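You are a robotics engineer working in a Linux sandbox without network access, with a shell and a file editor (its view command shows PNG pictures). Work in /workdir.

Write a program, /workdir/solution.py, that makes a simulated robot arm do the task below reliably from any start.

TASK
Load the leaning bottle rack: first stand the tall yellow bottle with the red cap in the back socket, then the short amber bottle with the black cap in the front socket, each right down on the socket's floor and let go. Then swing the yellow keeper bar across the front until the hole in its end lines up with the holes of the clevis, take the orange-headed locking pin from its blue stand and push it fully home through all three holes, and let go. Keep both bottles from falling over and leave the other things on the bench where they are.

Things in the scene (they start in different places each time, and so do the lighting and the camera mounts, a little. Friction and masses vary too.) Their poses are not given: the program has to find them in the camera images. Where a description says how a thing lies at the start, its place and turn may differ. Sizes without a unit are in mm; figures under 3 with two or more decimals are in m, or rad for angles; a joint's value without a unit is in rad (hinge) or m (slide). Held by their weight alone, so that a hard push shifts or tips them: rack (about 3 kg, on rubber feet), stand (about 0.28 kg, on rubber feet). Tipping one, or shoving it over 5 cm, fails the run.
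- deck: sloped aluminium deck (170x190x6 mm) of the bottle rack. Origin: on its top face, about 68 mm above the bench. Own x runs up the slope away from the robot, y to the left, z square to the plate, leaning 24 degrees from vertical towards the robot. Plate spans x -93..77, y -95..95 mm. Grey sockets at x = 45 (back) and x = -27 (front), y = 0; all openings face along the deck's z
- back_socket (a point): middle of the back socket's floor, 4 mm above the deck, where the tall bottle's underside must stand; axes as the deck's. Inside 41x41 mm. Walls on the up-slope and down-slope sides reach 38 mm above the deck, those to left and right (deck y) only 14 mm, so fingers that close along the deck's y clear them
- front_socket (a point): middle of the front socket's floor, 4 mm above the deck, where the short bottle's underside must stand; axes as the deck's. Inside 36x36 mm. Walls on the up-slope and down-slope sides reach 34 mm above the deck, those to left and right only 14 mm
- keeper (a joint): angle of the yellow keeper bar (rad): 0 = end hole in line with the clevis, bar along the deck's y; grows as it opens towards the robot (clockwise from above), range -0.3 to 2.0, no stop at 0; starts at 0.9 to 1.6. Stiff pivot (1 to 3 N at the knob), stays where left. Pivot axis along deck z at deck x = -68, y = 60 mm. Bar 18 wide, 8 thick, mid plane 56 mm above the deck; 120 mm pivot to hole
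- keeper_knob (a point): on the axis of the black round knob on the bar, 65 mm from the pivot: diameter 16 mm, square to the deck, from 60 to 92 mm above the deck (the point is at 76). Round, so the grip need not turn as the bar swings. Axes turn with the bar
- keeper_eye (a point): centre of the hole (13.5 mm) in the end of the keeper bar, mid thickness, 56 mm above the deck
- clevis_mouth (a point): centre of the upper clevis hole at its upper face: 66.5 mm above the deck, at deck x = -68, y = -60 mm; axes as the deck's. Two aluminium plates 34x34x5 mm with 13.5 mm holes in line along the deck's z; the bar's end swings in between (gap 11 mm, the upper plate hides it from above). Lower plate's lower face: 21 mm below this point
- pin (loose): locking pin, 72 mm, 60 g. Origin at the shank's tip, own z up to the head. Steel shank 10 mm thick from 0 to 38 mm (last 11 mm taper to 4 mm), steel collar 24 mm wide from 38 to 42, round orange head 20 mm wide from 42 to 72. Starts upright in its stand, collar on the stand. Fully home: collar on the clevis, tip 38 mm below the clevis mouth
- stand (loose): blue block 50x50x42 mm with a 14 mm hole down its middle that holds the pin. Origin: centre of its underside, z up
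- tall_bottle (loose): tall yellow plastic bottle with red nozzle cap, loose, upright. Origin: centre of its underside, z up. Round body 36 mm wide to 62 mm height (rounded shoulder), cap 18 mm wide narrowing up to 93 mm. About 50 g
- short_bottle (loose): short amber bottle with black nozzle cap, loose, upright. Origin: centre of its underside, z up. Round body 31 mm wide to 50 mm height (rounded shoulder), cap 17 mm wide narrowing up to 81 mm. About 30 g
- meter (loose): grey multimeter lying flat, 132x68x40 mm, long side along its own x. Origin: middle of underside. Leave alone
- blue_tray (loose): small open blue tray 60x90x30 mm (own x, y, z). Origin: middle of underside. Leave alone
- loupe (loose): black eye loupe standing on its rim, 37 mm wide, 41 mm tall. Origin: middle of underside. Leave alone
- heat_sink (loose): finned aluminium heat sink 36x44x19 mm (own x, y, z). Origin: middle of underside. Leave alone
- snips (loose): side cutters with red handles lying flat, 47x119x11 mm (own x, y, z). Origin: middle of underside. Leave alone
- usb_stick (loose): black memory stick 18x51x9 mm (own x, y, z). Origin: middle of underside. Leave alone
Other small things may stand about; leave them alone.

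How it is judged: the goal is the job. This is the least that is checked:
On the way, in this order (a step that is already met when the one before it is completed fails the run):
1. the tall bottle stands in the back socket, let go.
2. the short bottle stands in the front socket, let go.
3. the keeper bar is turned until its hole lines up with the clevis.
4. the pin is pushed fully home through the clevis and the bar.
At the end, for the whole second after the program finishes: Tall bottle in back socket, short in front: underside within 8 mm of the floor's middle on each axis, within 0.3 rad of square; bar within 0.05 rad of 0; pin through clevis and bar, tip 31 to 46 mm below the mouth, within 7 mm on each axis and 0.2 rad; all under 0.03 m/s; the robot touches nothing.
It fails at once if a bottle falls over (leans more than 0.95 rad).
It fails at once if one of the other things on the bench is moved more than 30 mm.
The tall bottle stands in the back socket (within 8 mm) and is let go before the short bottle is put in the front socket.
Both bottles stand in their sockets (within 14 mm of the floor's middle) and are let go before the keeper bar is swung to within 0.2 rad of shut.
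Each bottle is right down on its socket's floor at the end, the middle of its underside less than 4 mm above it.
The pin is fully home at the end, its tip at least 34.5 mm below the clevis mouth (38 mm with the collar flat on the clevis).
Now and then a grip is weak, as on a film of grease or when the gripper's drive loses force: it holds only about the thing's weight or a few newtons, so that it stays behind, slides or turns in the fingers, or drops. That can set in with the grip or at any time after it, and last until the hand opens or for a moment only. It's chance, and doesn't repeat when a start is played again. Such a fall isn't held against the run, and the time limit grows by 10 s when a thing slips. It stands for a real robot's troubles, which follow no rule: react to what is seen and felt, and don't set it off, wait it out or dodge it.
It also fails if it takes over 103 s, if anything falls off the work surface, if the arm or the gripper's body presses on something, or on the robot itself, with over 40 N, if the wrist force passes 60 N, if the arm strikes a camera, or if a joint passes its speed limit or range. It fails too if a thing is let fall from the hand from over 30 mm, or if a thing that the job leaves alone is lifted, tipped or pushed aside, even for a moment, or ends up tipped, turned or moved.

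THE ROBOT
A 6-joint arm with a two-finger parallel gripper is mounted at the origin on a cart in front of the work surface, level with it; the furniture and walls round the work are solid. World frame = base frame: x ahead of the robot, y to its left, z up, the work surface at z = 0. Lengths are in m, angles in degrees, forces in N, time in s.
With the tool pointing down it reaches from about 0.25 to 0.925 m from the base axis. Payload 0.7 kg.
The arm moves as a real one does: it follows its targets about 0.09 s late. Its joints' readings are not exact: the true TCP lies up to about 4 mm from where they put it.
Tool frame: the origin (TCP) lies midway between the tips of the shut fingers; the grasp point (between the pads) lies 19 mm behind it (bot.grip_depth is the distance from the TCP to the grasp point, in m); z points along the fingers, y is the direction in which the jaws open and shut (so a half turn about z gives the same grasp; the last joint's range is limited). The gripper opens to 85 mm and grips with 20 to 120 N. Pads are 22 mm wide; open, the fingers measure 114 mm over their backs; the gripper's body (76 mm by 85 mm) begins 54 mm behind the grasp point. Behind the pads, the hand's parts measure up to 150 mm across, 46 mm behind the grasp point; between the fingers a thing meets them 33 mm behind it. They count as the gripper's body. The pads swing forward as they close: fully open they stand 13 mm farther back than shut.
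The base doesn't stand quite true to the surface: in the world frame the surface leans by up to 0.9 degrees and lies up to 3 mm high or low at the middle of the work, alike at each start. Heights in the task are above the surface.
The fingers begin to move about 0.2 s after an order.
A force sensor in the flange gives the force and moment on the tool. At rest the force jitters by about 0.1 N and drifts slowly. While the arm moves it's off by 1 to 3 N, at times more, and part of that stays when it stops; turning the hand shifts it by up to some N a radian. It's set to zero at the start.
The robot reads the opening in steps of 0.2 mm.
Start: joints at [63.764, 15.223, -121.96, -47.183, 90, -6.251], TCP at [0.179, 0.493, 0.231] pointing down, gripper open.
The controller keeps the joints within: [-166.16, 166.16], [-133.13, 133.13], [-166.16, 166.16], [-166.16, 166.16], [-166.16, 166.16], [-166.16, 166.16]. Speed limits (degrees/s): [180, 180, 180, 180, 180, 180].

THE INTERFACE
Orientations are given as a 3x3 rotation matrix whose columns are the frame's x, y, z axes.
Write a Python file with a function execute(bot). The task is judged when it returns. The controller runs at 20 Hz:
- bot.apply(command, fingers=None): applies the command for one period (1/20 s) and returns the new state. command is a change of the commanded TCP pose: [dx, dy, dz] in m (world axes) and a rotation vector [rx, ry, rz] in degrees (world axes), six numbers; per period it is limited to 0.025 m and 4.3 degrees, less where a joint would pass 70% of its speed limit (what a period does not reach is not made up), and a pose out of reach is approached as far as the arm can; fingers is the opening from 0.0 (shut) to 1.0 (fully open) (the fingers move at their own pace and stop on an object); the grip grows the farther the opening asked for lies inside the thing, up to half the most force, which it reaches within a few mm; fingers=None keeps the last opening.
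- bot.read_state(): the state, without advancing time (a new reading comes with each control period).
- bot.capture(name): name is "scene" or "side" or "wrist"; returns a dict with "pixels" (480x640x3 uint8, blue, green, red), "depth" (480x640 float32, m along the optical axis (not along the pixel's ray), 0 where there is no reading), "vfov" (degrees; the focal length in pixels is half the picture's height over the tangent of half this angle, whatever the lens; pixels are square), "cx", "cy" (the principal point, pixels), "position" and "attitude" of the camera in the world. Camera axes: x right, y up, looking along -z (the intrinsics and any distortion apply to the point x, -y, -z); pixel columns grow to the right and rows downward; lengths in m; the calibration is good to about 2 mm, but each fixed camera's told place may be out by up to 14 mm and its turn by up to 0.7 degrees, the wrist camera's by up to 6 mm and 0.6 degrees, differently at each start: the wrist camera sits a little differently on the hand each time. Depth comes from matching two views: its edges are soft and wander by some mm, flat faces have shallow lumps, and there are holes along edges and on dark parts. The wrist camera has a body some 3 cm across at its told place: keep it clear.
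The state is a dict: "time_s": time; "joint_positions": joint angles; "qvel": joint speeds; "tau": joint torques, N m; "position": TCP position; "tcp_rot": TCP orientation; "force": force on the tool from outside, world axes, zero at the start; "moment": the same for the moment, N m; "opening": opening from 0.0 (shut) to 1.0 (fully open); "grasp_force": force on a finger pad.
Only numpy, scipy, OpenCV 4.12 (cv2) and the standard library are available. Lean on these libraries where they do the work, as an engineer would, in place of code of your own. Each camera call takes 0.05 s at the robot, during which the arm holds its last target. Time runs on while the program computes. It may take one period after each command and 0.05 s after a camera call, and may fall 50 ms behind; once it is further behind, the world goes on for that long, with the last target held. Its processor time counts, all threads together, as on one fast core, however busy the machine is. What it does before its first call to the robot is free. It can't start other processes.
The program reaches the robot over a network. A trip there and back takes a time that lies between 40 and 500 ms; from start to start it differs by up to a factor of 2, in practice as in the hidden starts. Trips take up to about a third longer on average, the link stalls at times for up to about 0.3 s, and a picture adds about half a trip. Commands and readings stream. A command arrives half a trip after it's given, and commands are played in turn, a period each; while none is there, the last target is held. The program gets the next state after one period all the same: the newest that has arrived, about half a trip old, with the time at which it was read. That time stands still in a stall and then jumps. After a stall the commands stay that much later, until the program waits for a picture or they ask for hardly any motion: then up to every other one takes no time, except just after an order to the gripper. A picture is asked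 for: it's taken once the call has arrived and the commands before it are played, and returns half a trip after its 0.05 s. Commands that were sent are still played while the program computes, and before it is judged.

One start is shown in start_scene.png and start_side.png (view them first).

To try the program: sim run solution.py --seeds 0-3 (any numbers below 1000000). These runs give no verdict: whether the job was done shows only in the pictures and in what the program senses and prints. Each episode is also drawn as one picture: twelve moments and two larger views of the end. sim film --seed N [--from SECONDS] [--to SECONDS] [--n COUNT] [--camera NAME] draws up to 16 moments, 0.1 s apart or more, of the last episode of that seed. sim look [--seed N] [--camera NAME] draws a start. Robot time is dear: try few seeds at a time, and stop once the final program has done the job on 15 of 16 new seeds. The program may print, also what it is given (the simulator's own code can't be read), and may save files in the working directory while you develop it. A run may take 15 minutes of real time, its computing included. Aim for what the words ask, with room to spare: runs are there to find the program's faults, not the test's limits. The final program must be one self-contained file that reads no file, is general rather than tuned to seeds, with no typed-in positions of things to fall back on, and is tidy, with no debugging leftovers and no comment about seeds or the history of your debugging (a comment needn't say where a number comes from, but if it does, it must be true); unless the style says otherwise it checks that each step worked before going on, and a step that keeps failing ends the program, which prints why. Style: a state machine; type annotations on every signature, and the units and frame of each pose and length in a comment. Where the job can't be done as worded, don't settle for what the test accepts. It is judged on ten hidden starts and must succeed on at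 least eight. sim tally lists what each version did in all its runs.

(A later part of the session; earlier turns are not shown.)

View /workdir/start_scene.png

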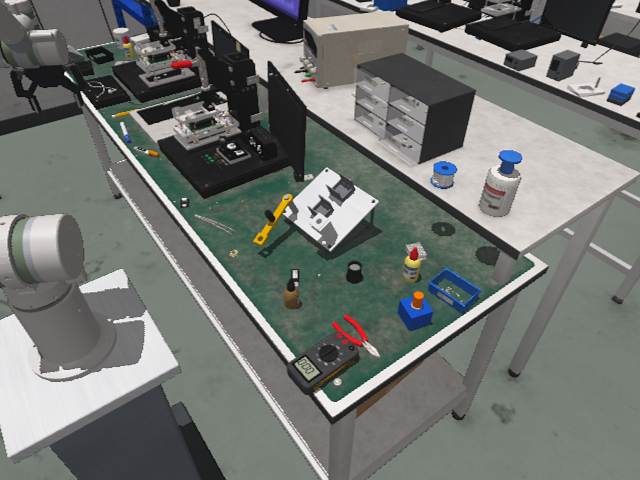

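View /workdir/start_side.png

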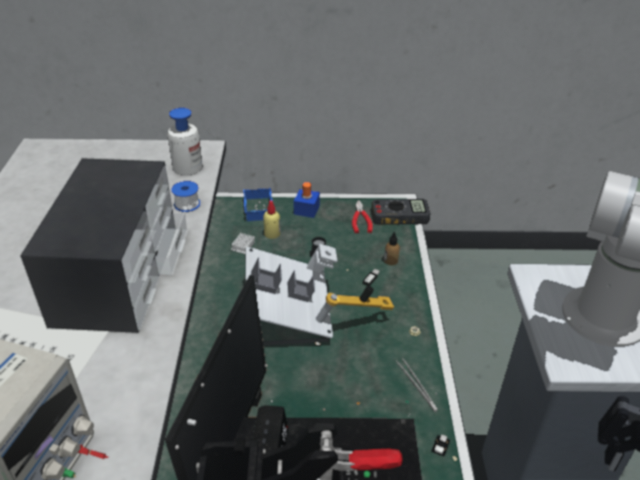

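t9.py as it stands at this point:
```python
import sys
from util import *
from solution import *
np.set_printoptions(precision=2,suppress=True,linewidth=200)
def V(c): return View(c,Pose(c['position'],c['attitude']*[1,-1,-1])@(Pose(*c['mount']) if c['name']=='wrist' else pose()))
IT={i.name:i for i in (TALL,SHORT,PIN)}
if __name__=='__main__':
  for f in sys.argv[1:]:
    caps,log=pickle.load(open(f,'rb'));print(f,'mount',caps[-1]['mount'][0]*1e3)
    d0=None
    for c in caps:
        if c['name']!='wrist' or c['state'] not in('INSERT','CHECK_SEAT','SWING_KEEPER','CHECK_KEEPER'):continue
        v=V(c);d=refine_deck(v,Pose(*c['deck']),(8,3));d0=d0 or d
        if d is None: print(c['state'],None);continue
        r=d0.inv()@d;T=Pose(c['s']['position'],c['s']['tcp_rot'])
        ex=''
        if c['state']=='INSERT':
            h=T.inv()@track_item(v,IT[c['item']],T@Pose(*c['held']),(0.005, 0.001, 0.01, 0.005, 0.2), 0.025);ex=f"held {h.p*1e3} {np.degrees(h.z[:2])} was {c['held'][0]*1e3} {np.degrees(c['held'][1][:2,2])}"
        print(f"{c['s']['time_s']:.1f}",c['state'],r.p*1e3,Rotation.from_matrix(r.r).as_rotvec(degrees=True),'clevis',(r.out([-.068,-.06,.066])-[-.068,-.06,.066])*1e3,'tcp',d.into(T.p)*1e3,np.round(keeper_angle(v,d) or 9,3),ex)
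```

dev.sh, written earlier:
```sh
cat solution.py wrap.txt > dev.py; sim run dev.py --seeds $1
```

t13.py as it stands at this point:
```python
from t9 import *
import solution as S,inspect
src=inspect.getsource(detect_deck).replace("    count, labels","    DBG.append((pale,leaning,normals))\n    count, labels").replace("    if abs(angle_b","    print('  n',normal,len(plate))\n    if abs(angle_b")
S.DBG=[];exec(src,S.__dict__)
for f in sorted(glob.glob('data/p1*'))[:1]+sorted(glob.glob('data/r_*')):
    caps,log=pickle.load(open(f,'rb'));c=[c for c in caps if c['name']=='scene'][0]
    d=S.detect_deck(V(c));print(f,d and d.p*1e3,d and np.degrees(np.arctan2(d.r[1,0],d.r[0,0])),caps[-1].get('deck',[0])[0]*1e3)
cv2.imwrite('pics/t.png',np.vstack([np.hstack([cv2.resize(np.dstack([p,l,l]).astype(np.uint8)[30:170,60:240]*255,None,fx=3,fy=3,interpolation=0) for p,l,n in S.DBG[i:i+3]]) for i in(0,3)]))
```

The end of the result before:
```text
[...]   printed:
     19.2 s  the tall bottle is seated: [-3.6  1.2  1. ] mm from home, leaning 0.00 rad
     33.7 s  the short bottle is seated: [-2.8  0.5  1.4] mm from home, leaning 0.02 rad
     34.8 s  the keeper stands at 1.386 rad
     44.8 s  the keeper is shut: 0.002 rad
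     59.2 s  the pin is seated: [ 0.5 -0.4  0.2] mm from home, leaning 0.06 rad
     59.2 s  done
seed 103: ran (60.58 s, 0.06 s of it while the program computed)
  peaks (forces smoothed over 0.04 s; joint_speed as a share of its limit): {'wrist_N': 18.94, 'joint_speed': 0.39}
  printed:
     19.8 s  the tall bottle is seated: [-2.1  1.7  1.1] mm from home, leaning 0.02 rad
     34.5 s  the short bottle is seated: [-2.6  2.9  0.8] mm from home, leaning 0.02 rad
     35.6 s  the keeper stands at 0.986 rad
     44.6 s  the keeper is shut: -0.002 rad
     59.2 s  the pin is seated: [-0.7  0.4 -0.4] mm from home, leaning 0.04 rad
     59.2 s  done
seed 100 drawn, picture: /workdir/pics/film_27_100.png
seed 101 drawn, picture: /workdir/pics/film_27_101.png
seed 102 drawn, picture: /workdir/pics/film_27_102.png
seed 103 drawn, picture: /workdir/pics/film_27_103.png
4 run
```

```bash
cd /workdir; cat > ends.py <<'E'
import sys,glob,cv2,numpy as np
rows=[]
for s in sys.argv[1:]:
    im=cv2.imread(sorted(glob.glob(f'pics/film_*_{s}.png'))[-1])
    a=im[0:225,0:300][95:205,120:260];b=im[450:675,900:1200][95:205,120:260]
    z=lambda x:cv2.resize(x,(420,330),interpolation=cv2.INTER_CUBIC)
    w=im[675:1005,60:560].copy();cv2.putText(w,s,(5,320),0,1,(255,255,0),2)
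    rows.append(np.hstack([z(a),z(b),z(np.clip(cv2.absdiff(a,b).astype(int)*3,0,255).astype(np.uint8)),w]))
cv2.imwrite('pics/t.png',np.vstack(rows))
E
python3 ends.py 100 101 102 103
```

View /workdir/pics/t.png

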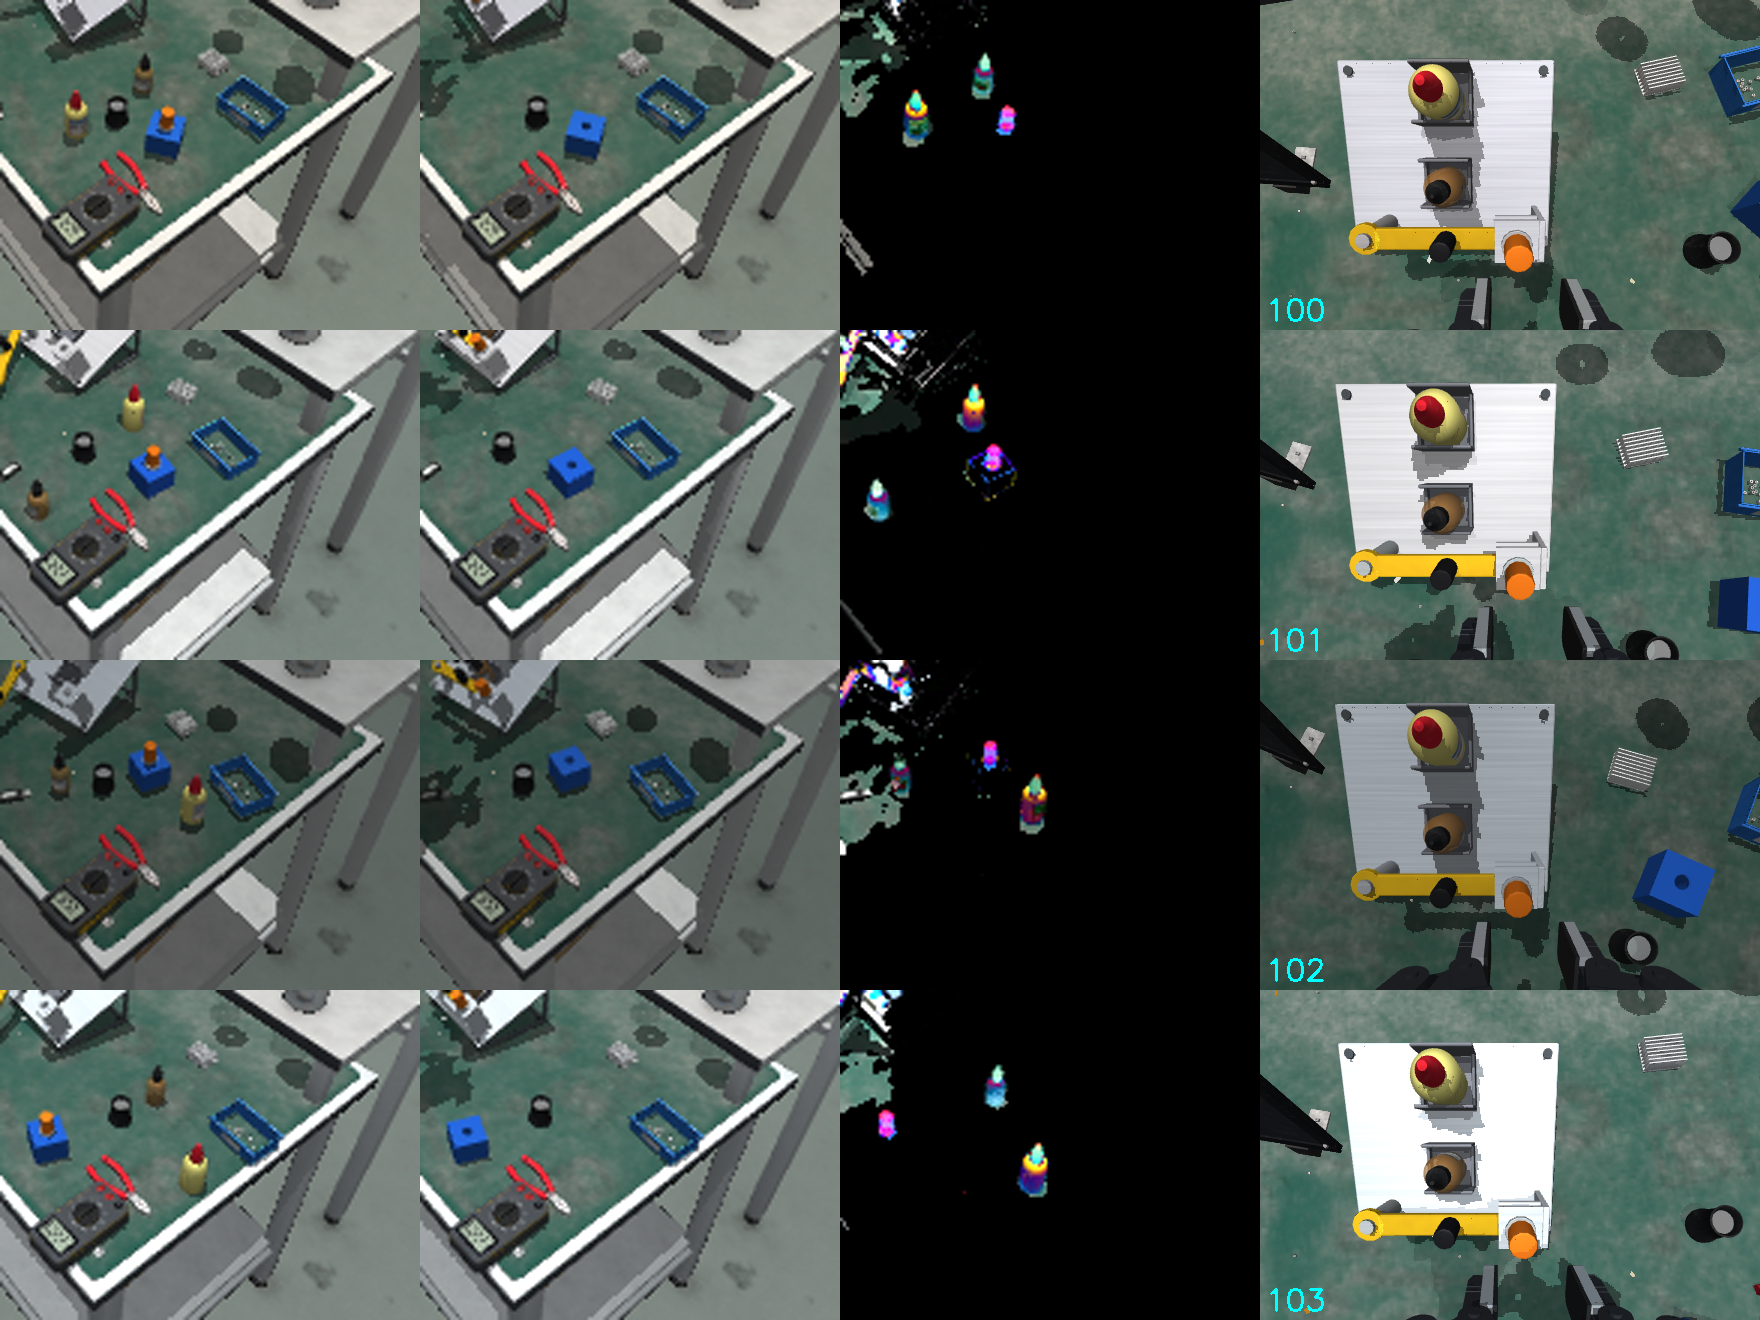

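```bash
cd /workdir; sim run solution.py --seeds 104-109 | grep -v drawn; python3 ends.py 104 105 106 107 108 109
```

View /workdir/pics/t.png

```text
seed 104: ran (59.37 s, 0.15 s of it while the program computed)
  peaks (forces smoothed over 0.04 s; joint_speed as a share of its limit): {'wrist_N': 19.65, 'joint_speed': 0.46}
  printed:
     18.4 s  the tall bottle is seated: [-4.   0.6  0.7] mm from home, leaning 0.00 rad
     33.6 s  the short bottle is seated: [-3.1  0.3  0.3] mm from home, leaning 0.01 rad
     34.7 s  the keeper stands at 0.973 rad
     43.5 s  the keeper is shut: -0.005 rad
     58.0 s  the pin is seated: [ 0.3  2.4 -0.6] mm from home, leaning 0.06 rad
     58.0 s  done
seed 105: ran (59.92 s, 0.1 s of it while the program computed)
  peaks (forces smoothed over 0.04 s; joint_speed as a share of its limit): {'wrist_N': 21.51, 'joint_speed': 0.41}
  printed:
     18.4 s  the tall bottle is seated: [-3.1 -0.3  0.7] mm from home, leaning 0.01 rad
     32.4 s  the short bottle is seated: [-2.9  0.3  0.6] mm from home, leaning 0.02 rad
     33.5 s  the keeper stands at 1.596 rad
     43.5 s  the keeper is shut: 0.001 rad
     58.6 s  the pin is seated: [ 0.4 -0.1 -0.3] mm from home, leaning 0.06 rad
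     58.6 s  done
seed 106: ran (58.67 s, 0.05 s of it while the program computed)
  peaks (forces smoothed over 0.04 s; joint_speed as a share of its limit): {'wrist_N': 17.75, 'joint_speed': 0.41}
  printed:
     18.9 s  the tall bottle is seated: [-3.1  0.8  0.8] mm from home, leaning 0.01 rad
     33.1 s  the short bottle is seated: [-2.2  0.9  0.4] mm from home, leaning 0.02 rad
     34.2 s  the keeper stands at 1.570 rad
     44.1 s  the keeper is shut: 0.015 rad
     47.1 s  lost sight of the pin
     49.6 s  lost sight of the pin
     52.2 s  lost sight of the pin
     54.8 s  lost sight of the pin
     57.3 s  stopped in GRASP: lost sight of the pin (5 failures in this step)
seed 107: ran (60.3 s, 0.23 s of it while the program computed)
  peaks (forces smoothed over 0.04 s; joint_speed as a share of its limit): {'wrist_N': 17.17, 'joint_speed': 0.39}
  printed:
     18.6 s  the tall bottle is seated: [-4.2  2.4  0.4] mm from home, leaning 0.00 rad
     33.2 s  the short bottle is seated: [-2.2  0.9  0.4] mm from home, leaning 0.03 rad
     34.3 s  the keeper stands at 1.020 rad
     43.2 s  the keeper is shut: 0.001 rad
     58.9 s  the pin is seated: [-0.6  3.6 -1.2] mm from home, leaning 0.05 rad
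     58.9 s  done
seed 108: ran (58.22 s, 0.12 s of it while the program computed)
  peaks (forces smoothed over 0.04 s; joint_speed as a share of its limit): {'wrist_N': 19.54, 'joint_speed': 0.42}
  printed:
     18.4 s  the tall bottle is seated: [-3.2 -1.   1.3] mm from home, leaning 0.00 rad
     32.3 s  the short bottle is seated: [-2.3 -1.4  0.6] mm from home, leaning 0.02 rad
     33.4 s  the keeper stands at 1.123 rad
     42.5 s  the keeper is shut: 0.010 rad
     56.9 s  the pin is seated: [-0.5  1.9  0.3] mm from home, leaning 0.05 rad
     56.9 s  done
seed 109: ran (57.24 s, 0.15 s of it while the program computed)
  peaks (forces smoothed over 0.04 s; joint_speed as a share of its limit): {'wrist_N': 18.42, 'joint_speed': 0.38}
  printed:
     17.7 s  the tall bottle is seated: [-1.9  1.7  1.2] mm from home, leaning 0.02 rad
     32.0 s  the short bottle is seated: [-3.1  1.7  1.4] mm from home, leaning 0.02 rad
     33.0 s  the keeper stands at 0.915 rad
     41.6 s  the keeper is shut: 0.003 rad
     55.9 s  the pin is seated: [-1.   2.5  0.1] mm from home, leaning 0.04 rad
     55.9 s  done
6 run
```

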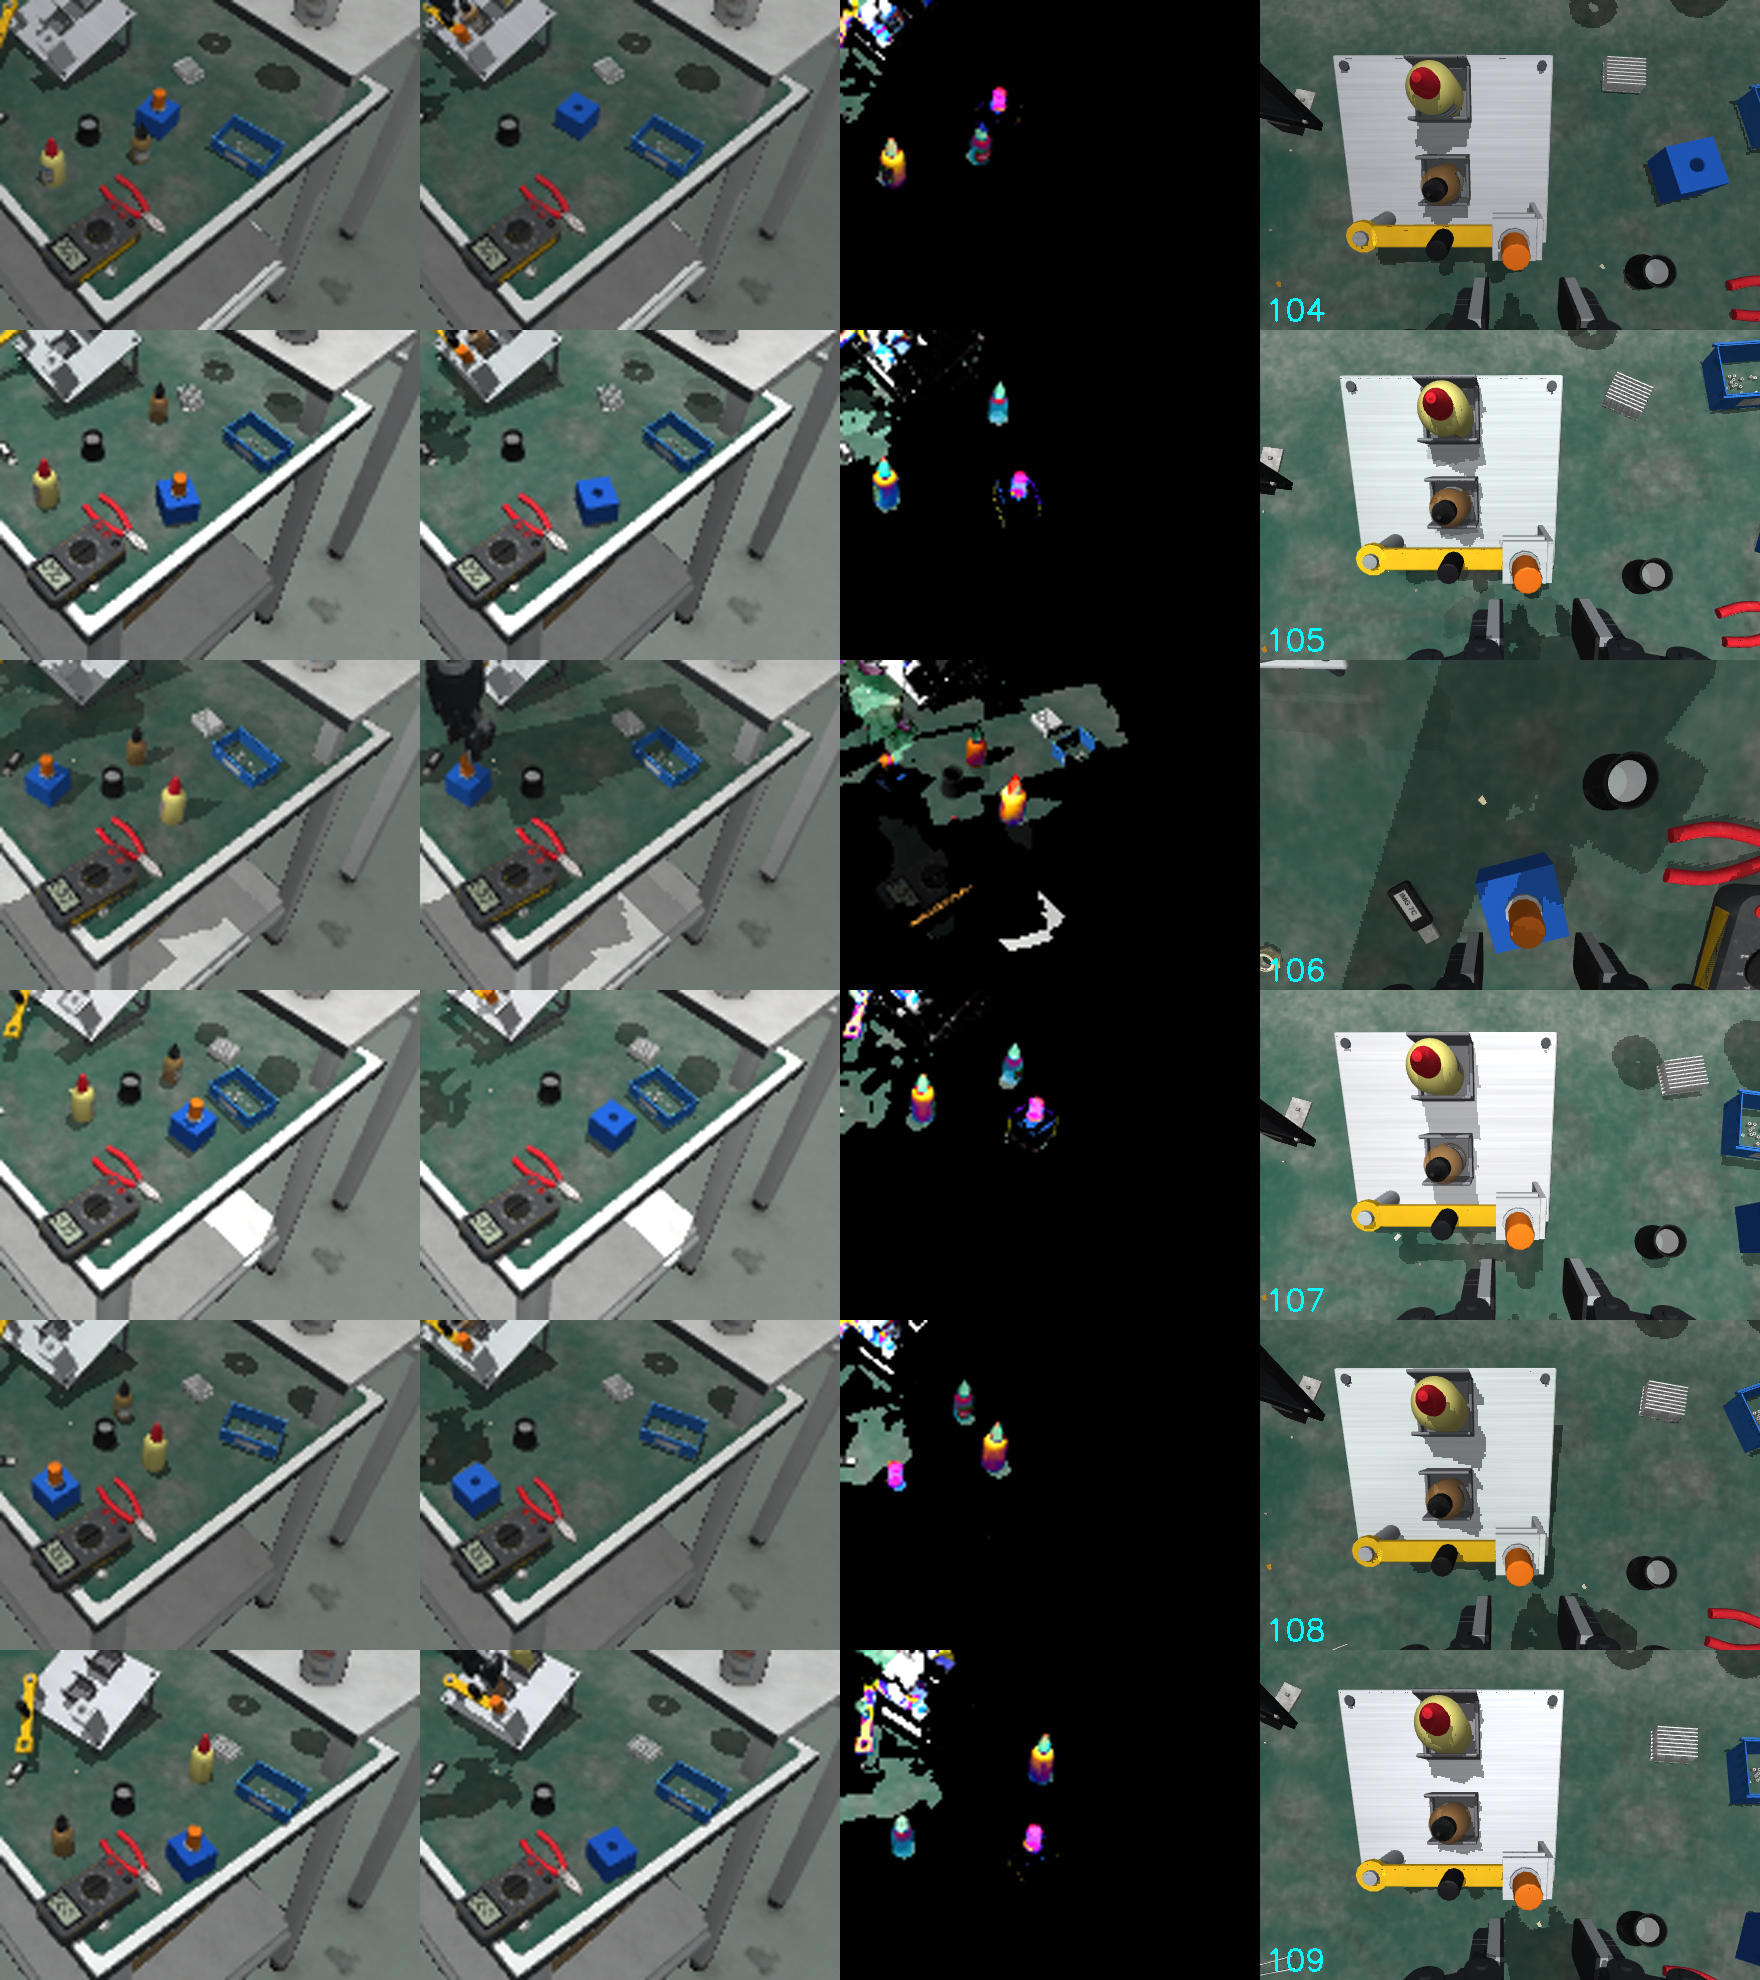

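```bash
cd /workdir; bash dev.sh 106 | tail -5; f=$(ls -t data/r_* | head -1); cat > t17.py <<'E'
from t9 import *
caps,log=pickle.load(open(sys.argv[1],'rb'));ims=[]
for c in caps:
    if c['state']=='GRASP':
        it=IT[c['item']];v=V(c);p=Pose(*c['place']);P=cloud(dict(c,position=v.camera.p,attitude=v.camera.r*[1,-1,-1])).reshape(-1,3)
        m=(np.linalg.norm(P-it.middle(p),axis=1)<.06);L=p.into(P[m]);k=(abs(it.distance(L))<.003)&(L[:,2]>it.band[0]+.004)&(L[:,2]<it.band[1]+.003)
        print(round(c['s']['time_s']),it.name,k.sum(),np.percentile(v.hsv.reshape(-1,3)[m][k],[10,50,90],axis=0).T.tolist(),v.coloured(it.colour).ravel()[m][k].mean().round(2),track_item(v,it,p,(0.005, 0.005, 0.002, 0.01, 0.01), 0.012) is not None);ims.append(v.pixels)
cv2.imwrite('pics/t.png',np.hstack([ims[0],ims[2],ims[4]]))
E
python3 t17.py $f
```

View /workdir/pics/t.png

```text
     61.1 s  stopped in CHECK_KEEPER: the keeper stands at 0.023 rad (5 failures in this step)
    weak at []
    q3 min -146.1 q4 min -127.9 deck [0.658 0.04  0.069] data/r_2272878.pkl
seed 106 drawn, picture: /workdir/pics/film_34_106.png
1 run
7 tall bottle 2741 [[26.0, 27.0, 30.0], [82.0, 114.0, 120.0], [169.0, 222.0, 254.0]] 0.89 True
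10 tall bottle 2773 [[26.0, 27.0, 31.0], [68.0, 112.0, 117.0], [149.0, 169.0, 186.0]] 0.9 True
22 short bottle 1968 [[18.0, 20.0, 63.899999999999864], [7.0, 108.5, 131.0], [80.0, 108.0, 139.0]] 0.57 True
25 short bottle 1864 [[20.0, 26.0, 72.0], [3.0, 13.0, 78.0], [119.0, 153.0, 212.70000000000005]] 0.02 True
Traceback (most recent call last):
  File "/workdir/t17.py", line 8, in <module>
    cv2.imwrite('pics/t.png',np.hstack([ims[0],ims[2],ims[4]]))
                                                      ~~~^^^
IndexError: list index out of range
```

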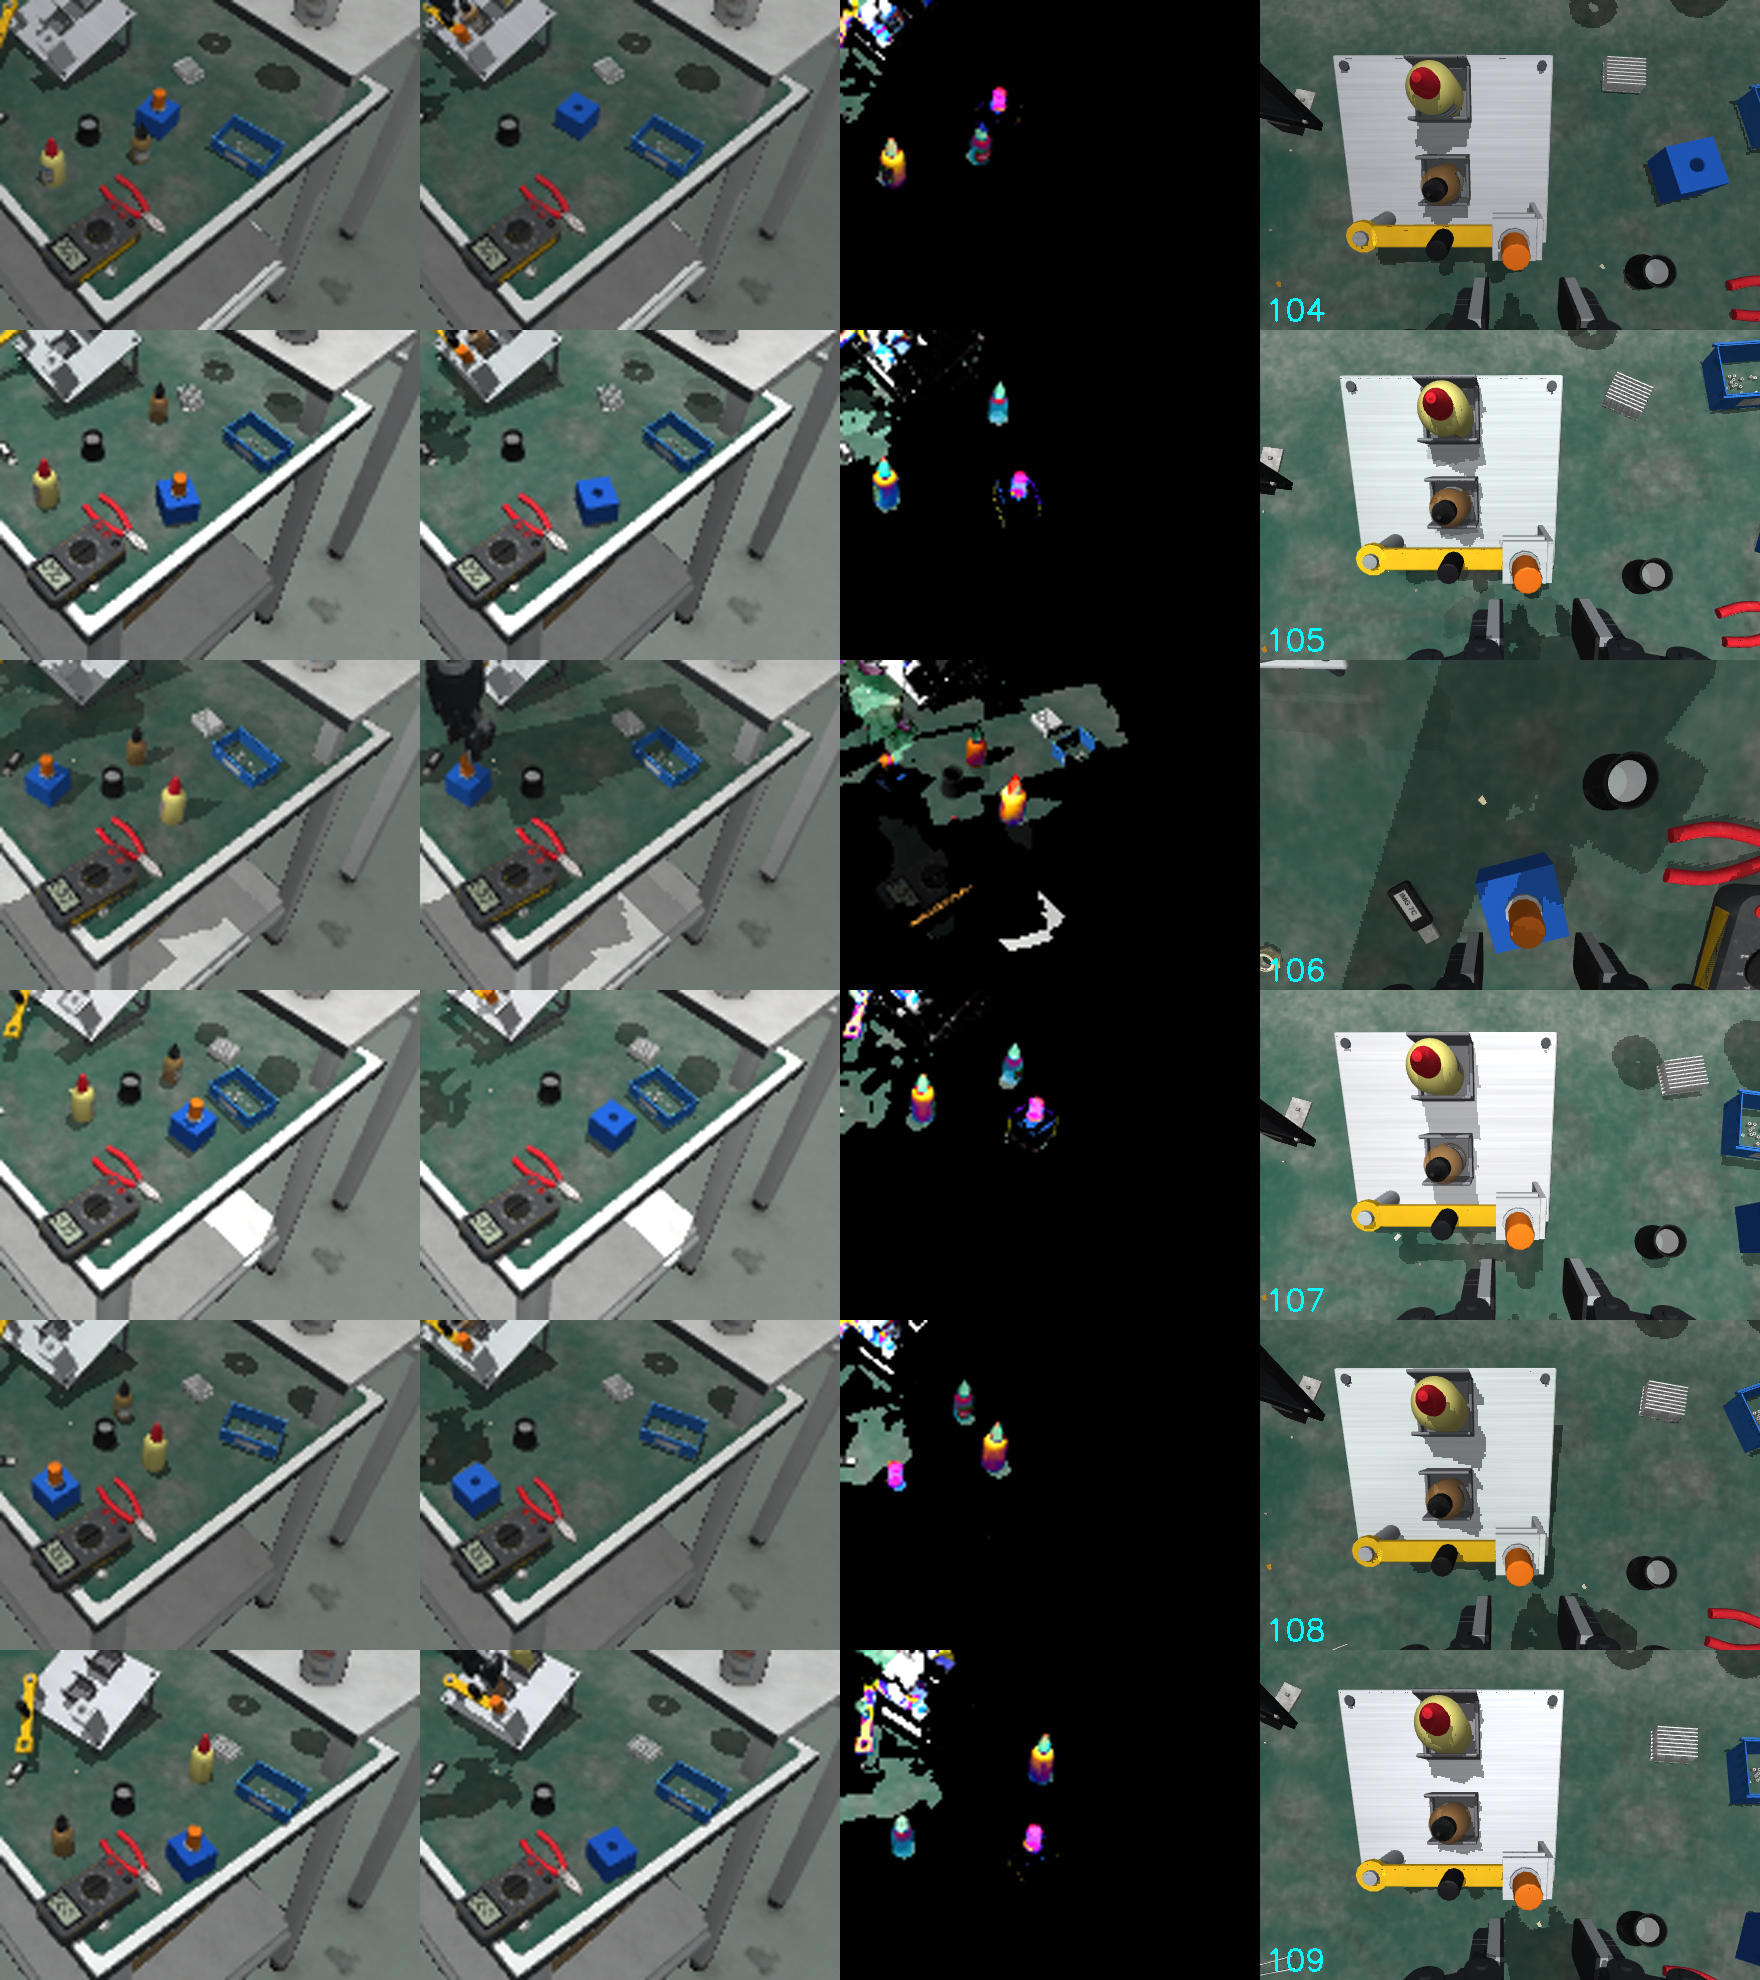

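```bash
cd /workdir; f=data/r_2272878.pkl; python3 t9.py $f | awk '$1>32' | sed 's/clevis \[[^]]*\]//'; cat > t18.py <<'E'
from t9 import *
caps,log=pickle.load(open(sys.argv[1],'rb'));ims=[]
K=[c for c in caps if 'KEEPER' in c['state']]
for c in [[c for c in caps if c['state']=='GRASP'][3]]+K[3:5]:
    v=V(c);m=v.coloured(KEEPER_COLOUR if 'KEEP' in c['state'] else SHORT.colour);o=v.pixels.copy();o[m]=(255,0,255);ims.append(cv2.resize(np.hstack([v.pixels[130:360,100:540],o[130:360,100:540]]),None,fx=2.1,fy=2.1,interpolation=0))
cv2.imwrite('pics/t.png',np.vstack(ims))
E
python3 t18.py $f
```

View /workdir/pics/t.png

```text
data/r_2272878.pkl mount [-1.28  0.29  2.9 ]
33.1 CHECK_SEAT [-0.31  0.22  0.19] [ 0.1  -0.1  -0.17]  tcp [-26.06   1.71 108.02] 9 
34.1 CHECK_KEEPER [-0.67  0.65  0.39] [ 0.03 -0.12 -0.21]  tcp [-69.2    9.13 150.22] 1.568 
36.2 SWING_KEEPER [-0.02 -0.51  1.57] [-0.49 -0.41 -0.23]  tcp [-132.02   60.64  112.34] 1.573 
40.7 SWING_KEEPER [-0.01 -0.17  0.25] [ 0.01 -0.12 -0.36]  tcp [-72.16  -4.69  71.28] 0.041 
41.9 SWING_KEEPER [-0.01 -0.08  0.29] [-0.1  -0.18 -0.36]  tcp [-70.01  -5.    71.3 ] 9 
44.0 CHECK_KEEPER [0.11 0.57 0.01] [-0.04 -0.18 -0.35]  tcp [-69.87   9.41 152.21] 0.024 
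45.0 SWING_KEEPER [0.12 0.23 0.14] [-0.1  -0.26 -0.39]  tcp [-69.77  -4.11 111.02] 0.026 
47.6 SWING_KEEPER [ 0.19 -0.1   0.24] [-0.07 -0.27 -0.39]  tcp [-68.52  -4.9   71.37] -0.004 
49.7 CHECK_KEEPER [0.21 0.52 0.03] [-0.01 -0.13 -0.32]  tcp [-69.04  10.13 151.26] 0.022 
50.7 SWING_KEEPER [0.21 0.2  0.2 ] [-0.07 -0.06 -0.35]  tcp [-70.21  -4.01 110.71] 0.023 
53.2 SWING_KEEPER [ 0.19 -0.14  0.28] [-0.03 -0.08 -0.36]  tcp [-68.82  -4.8   71.12] 0.001 
55.5 CHECK_KEEPER [ 0.29  0.54 -0.04] [-0.08 -0.02 -0.32]  tcp [-69.39   9.75 151.31] 0.021 
56.4 SWING_KEEPER [0.1  0.19 0.19] [-0.05 -0.18 -0.38]  tcp [-69.66  -3.8  110.72] 0.025 
58.9 SWING_KEEPER [ 0.15 -0.12  0.19] [-0.05 -0.2  -0.36]  tcp [-68.98  -4.86  71.33] -0.001 
61.1 CHECK_KEEPER [ 0.26  0.53 -0.08] [-0.05 -0.02 -0.33]  tcp [-69.55  10.18 151.36] 0.021
```

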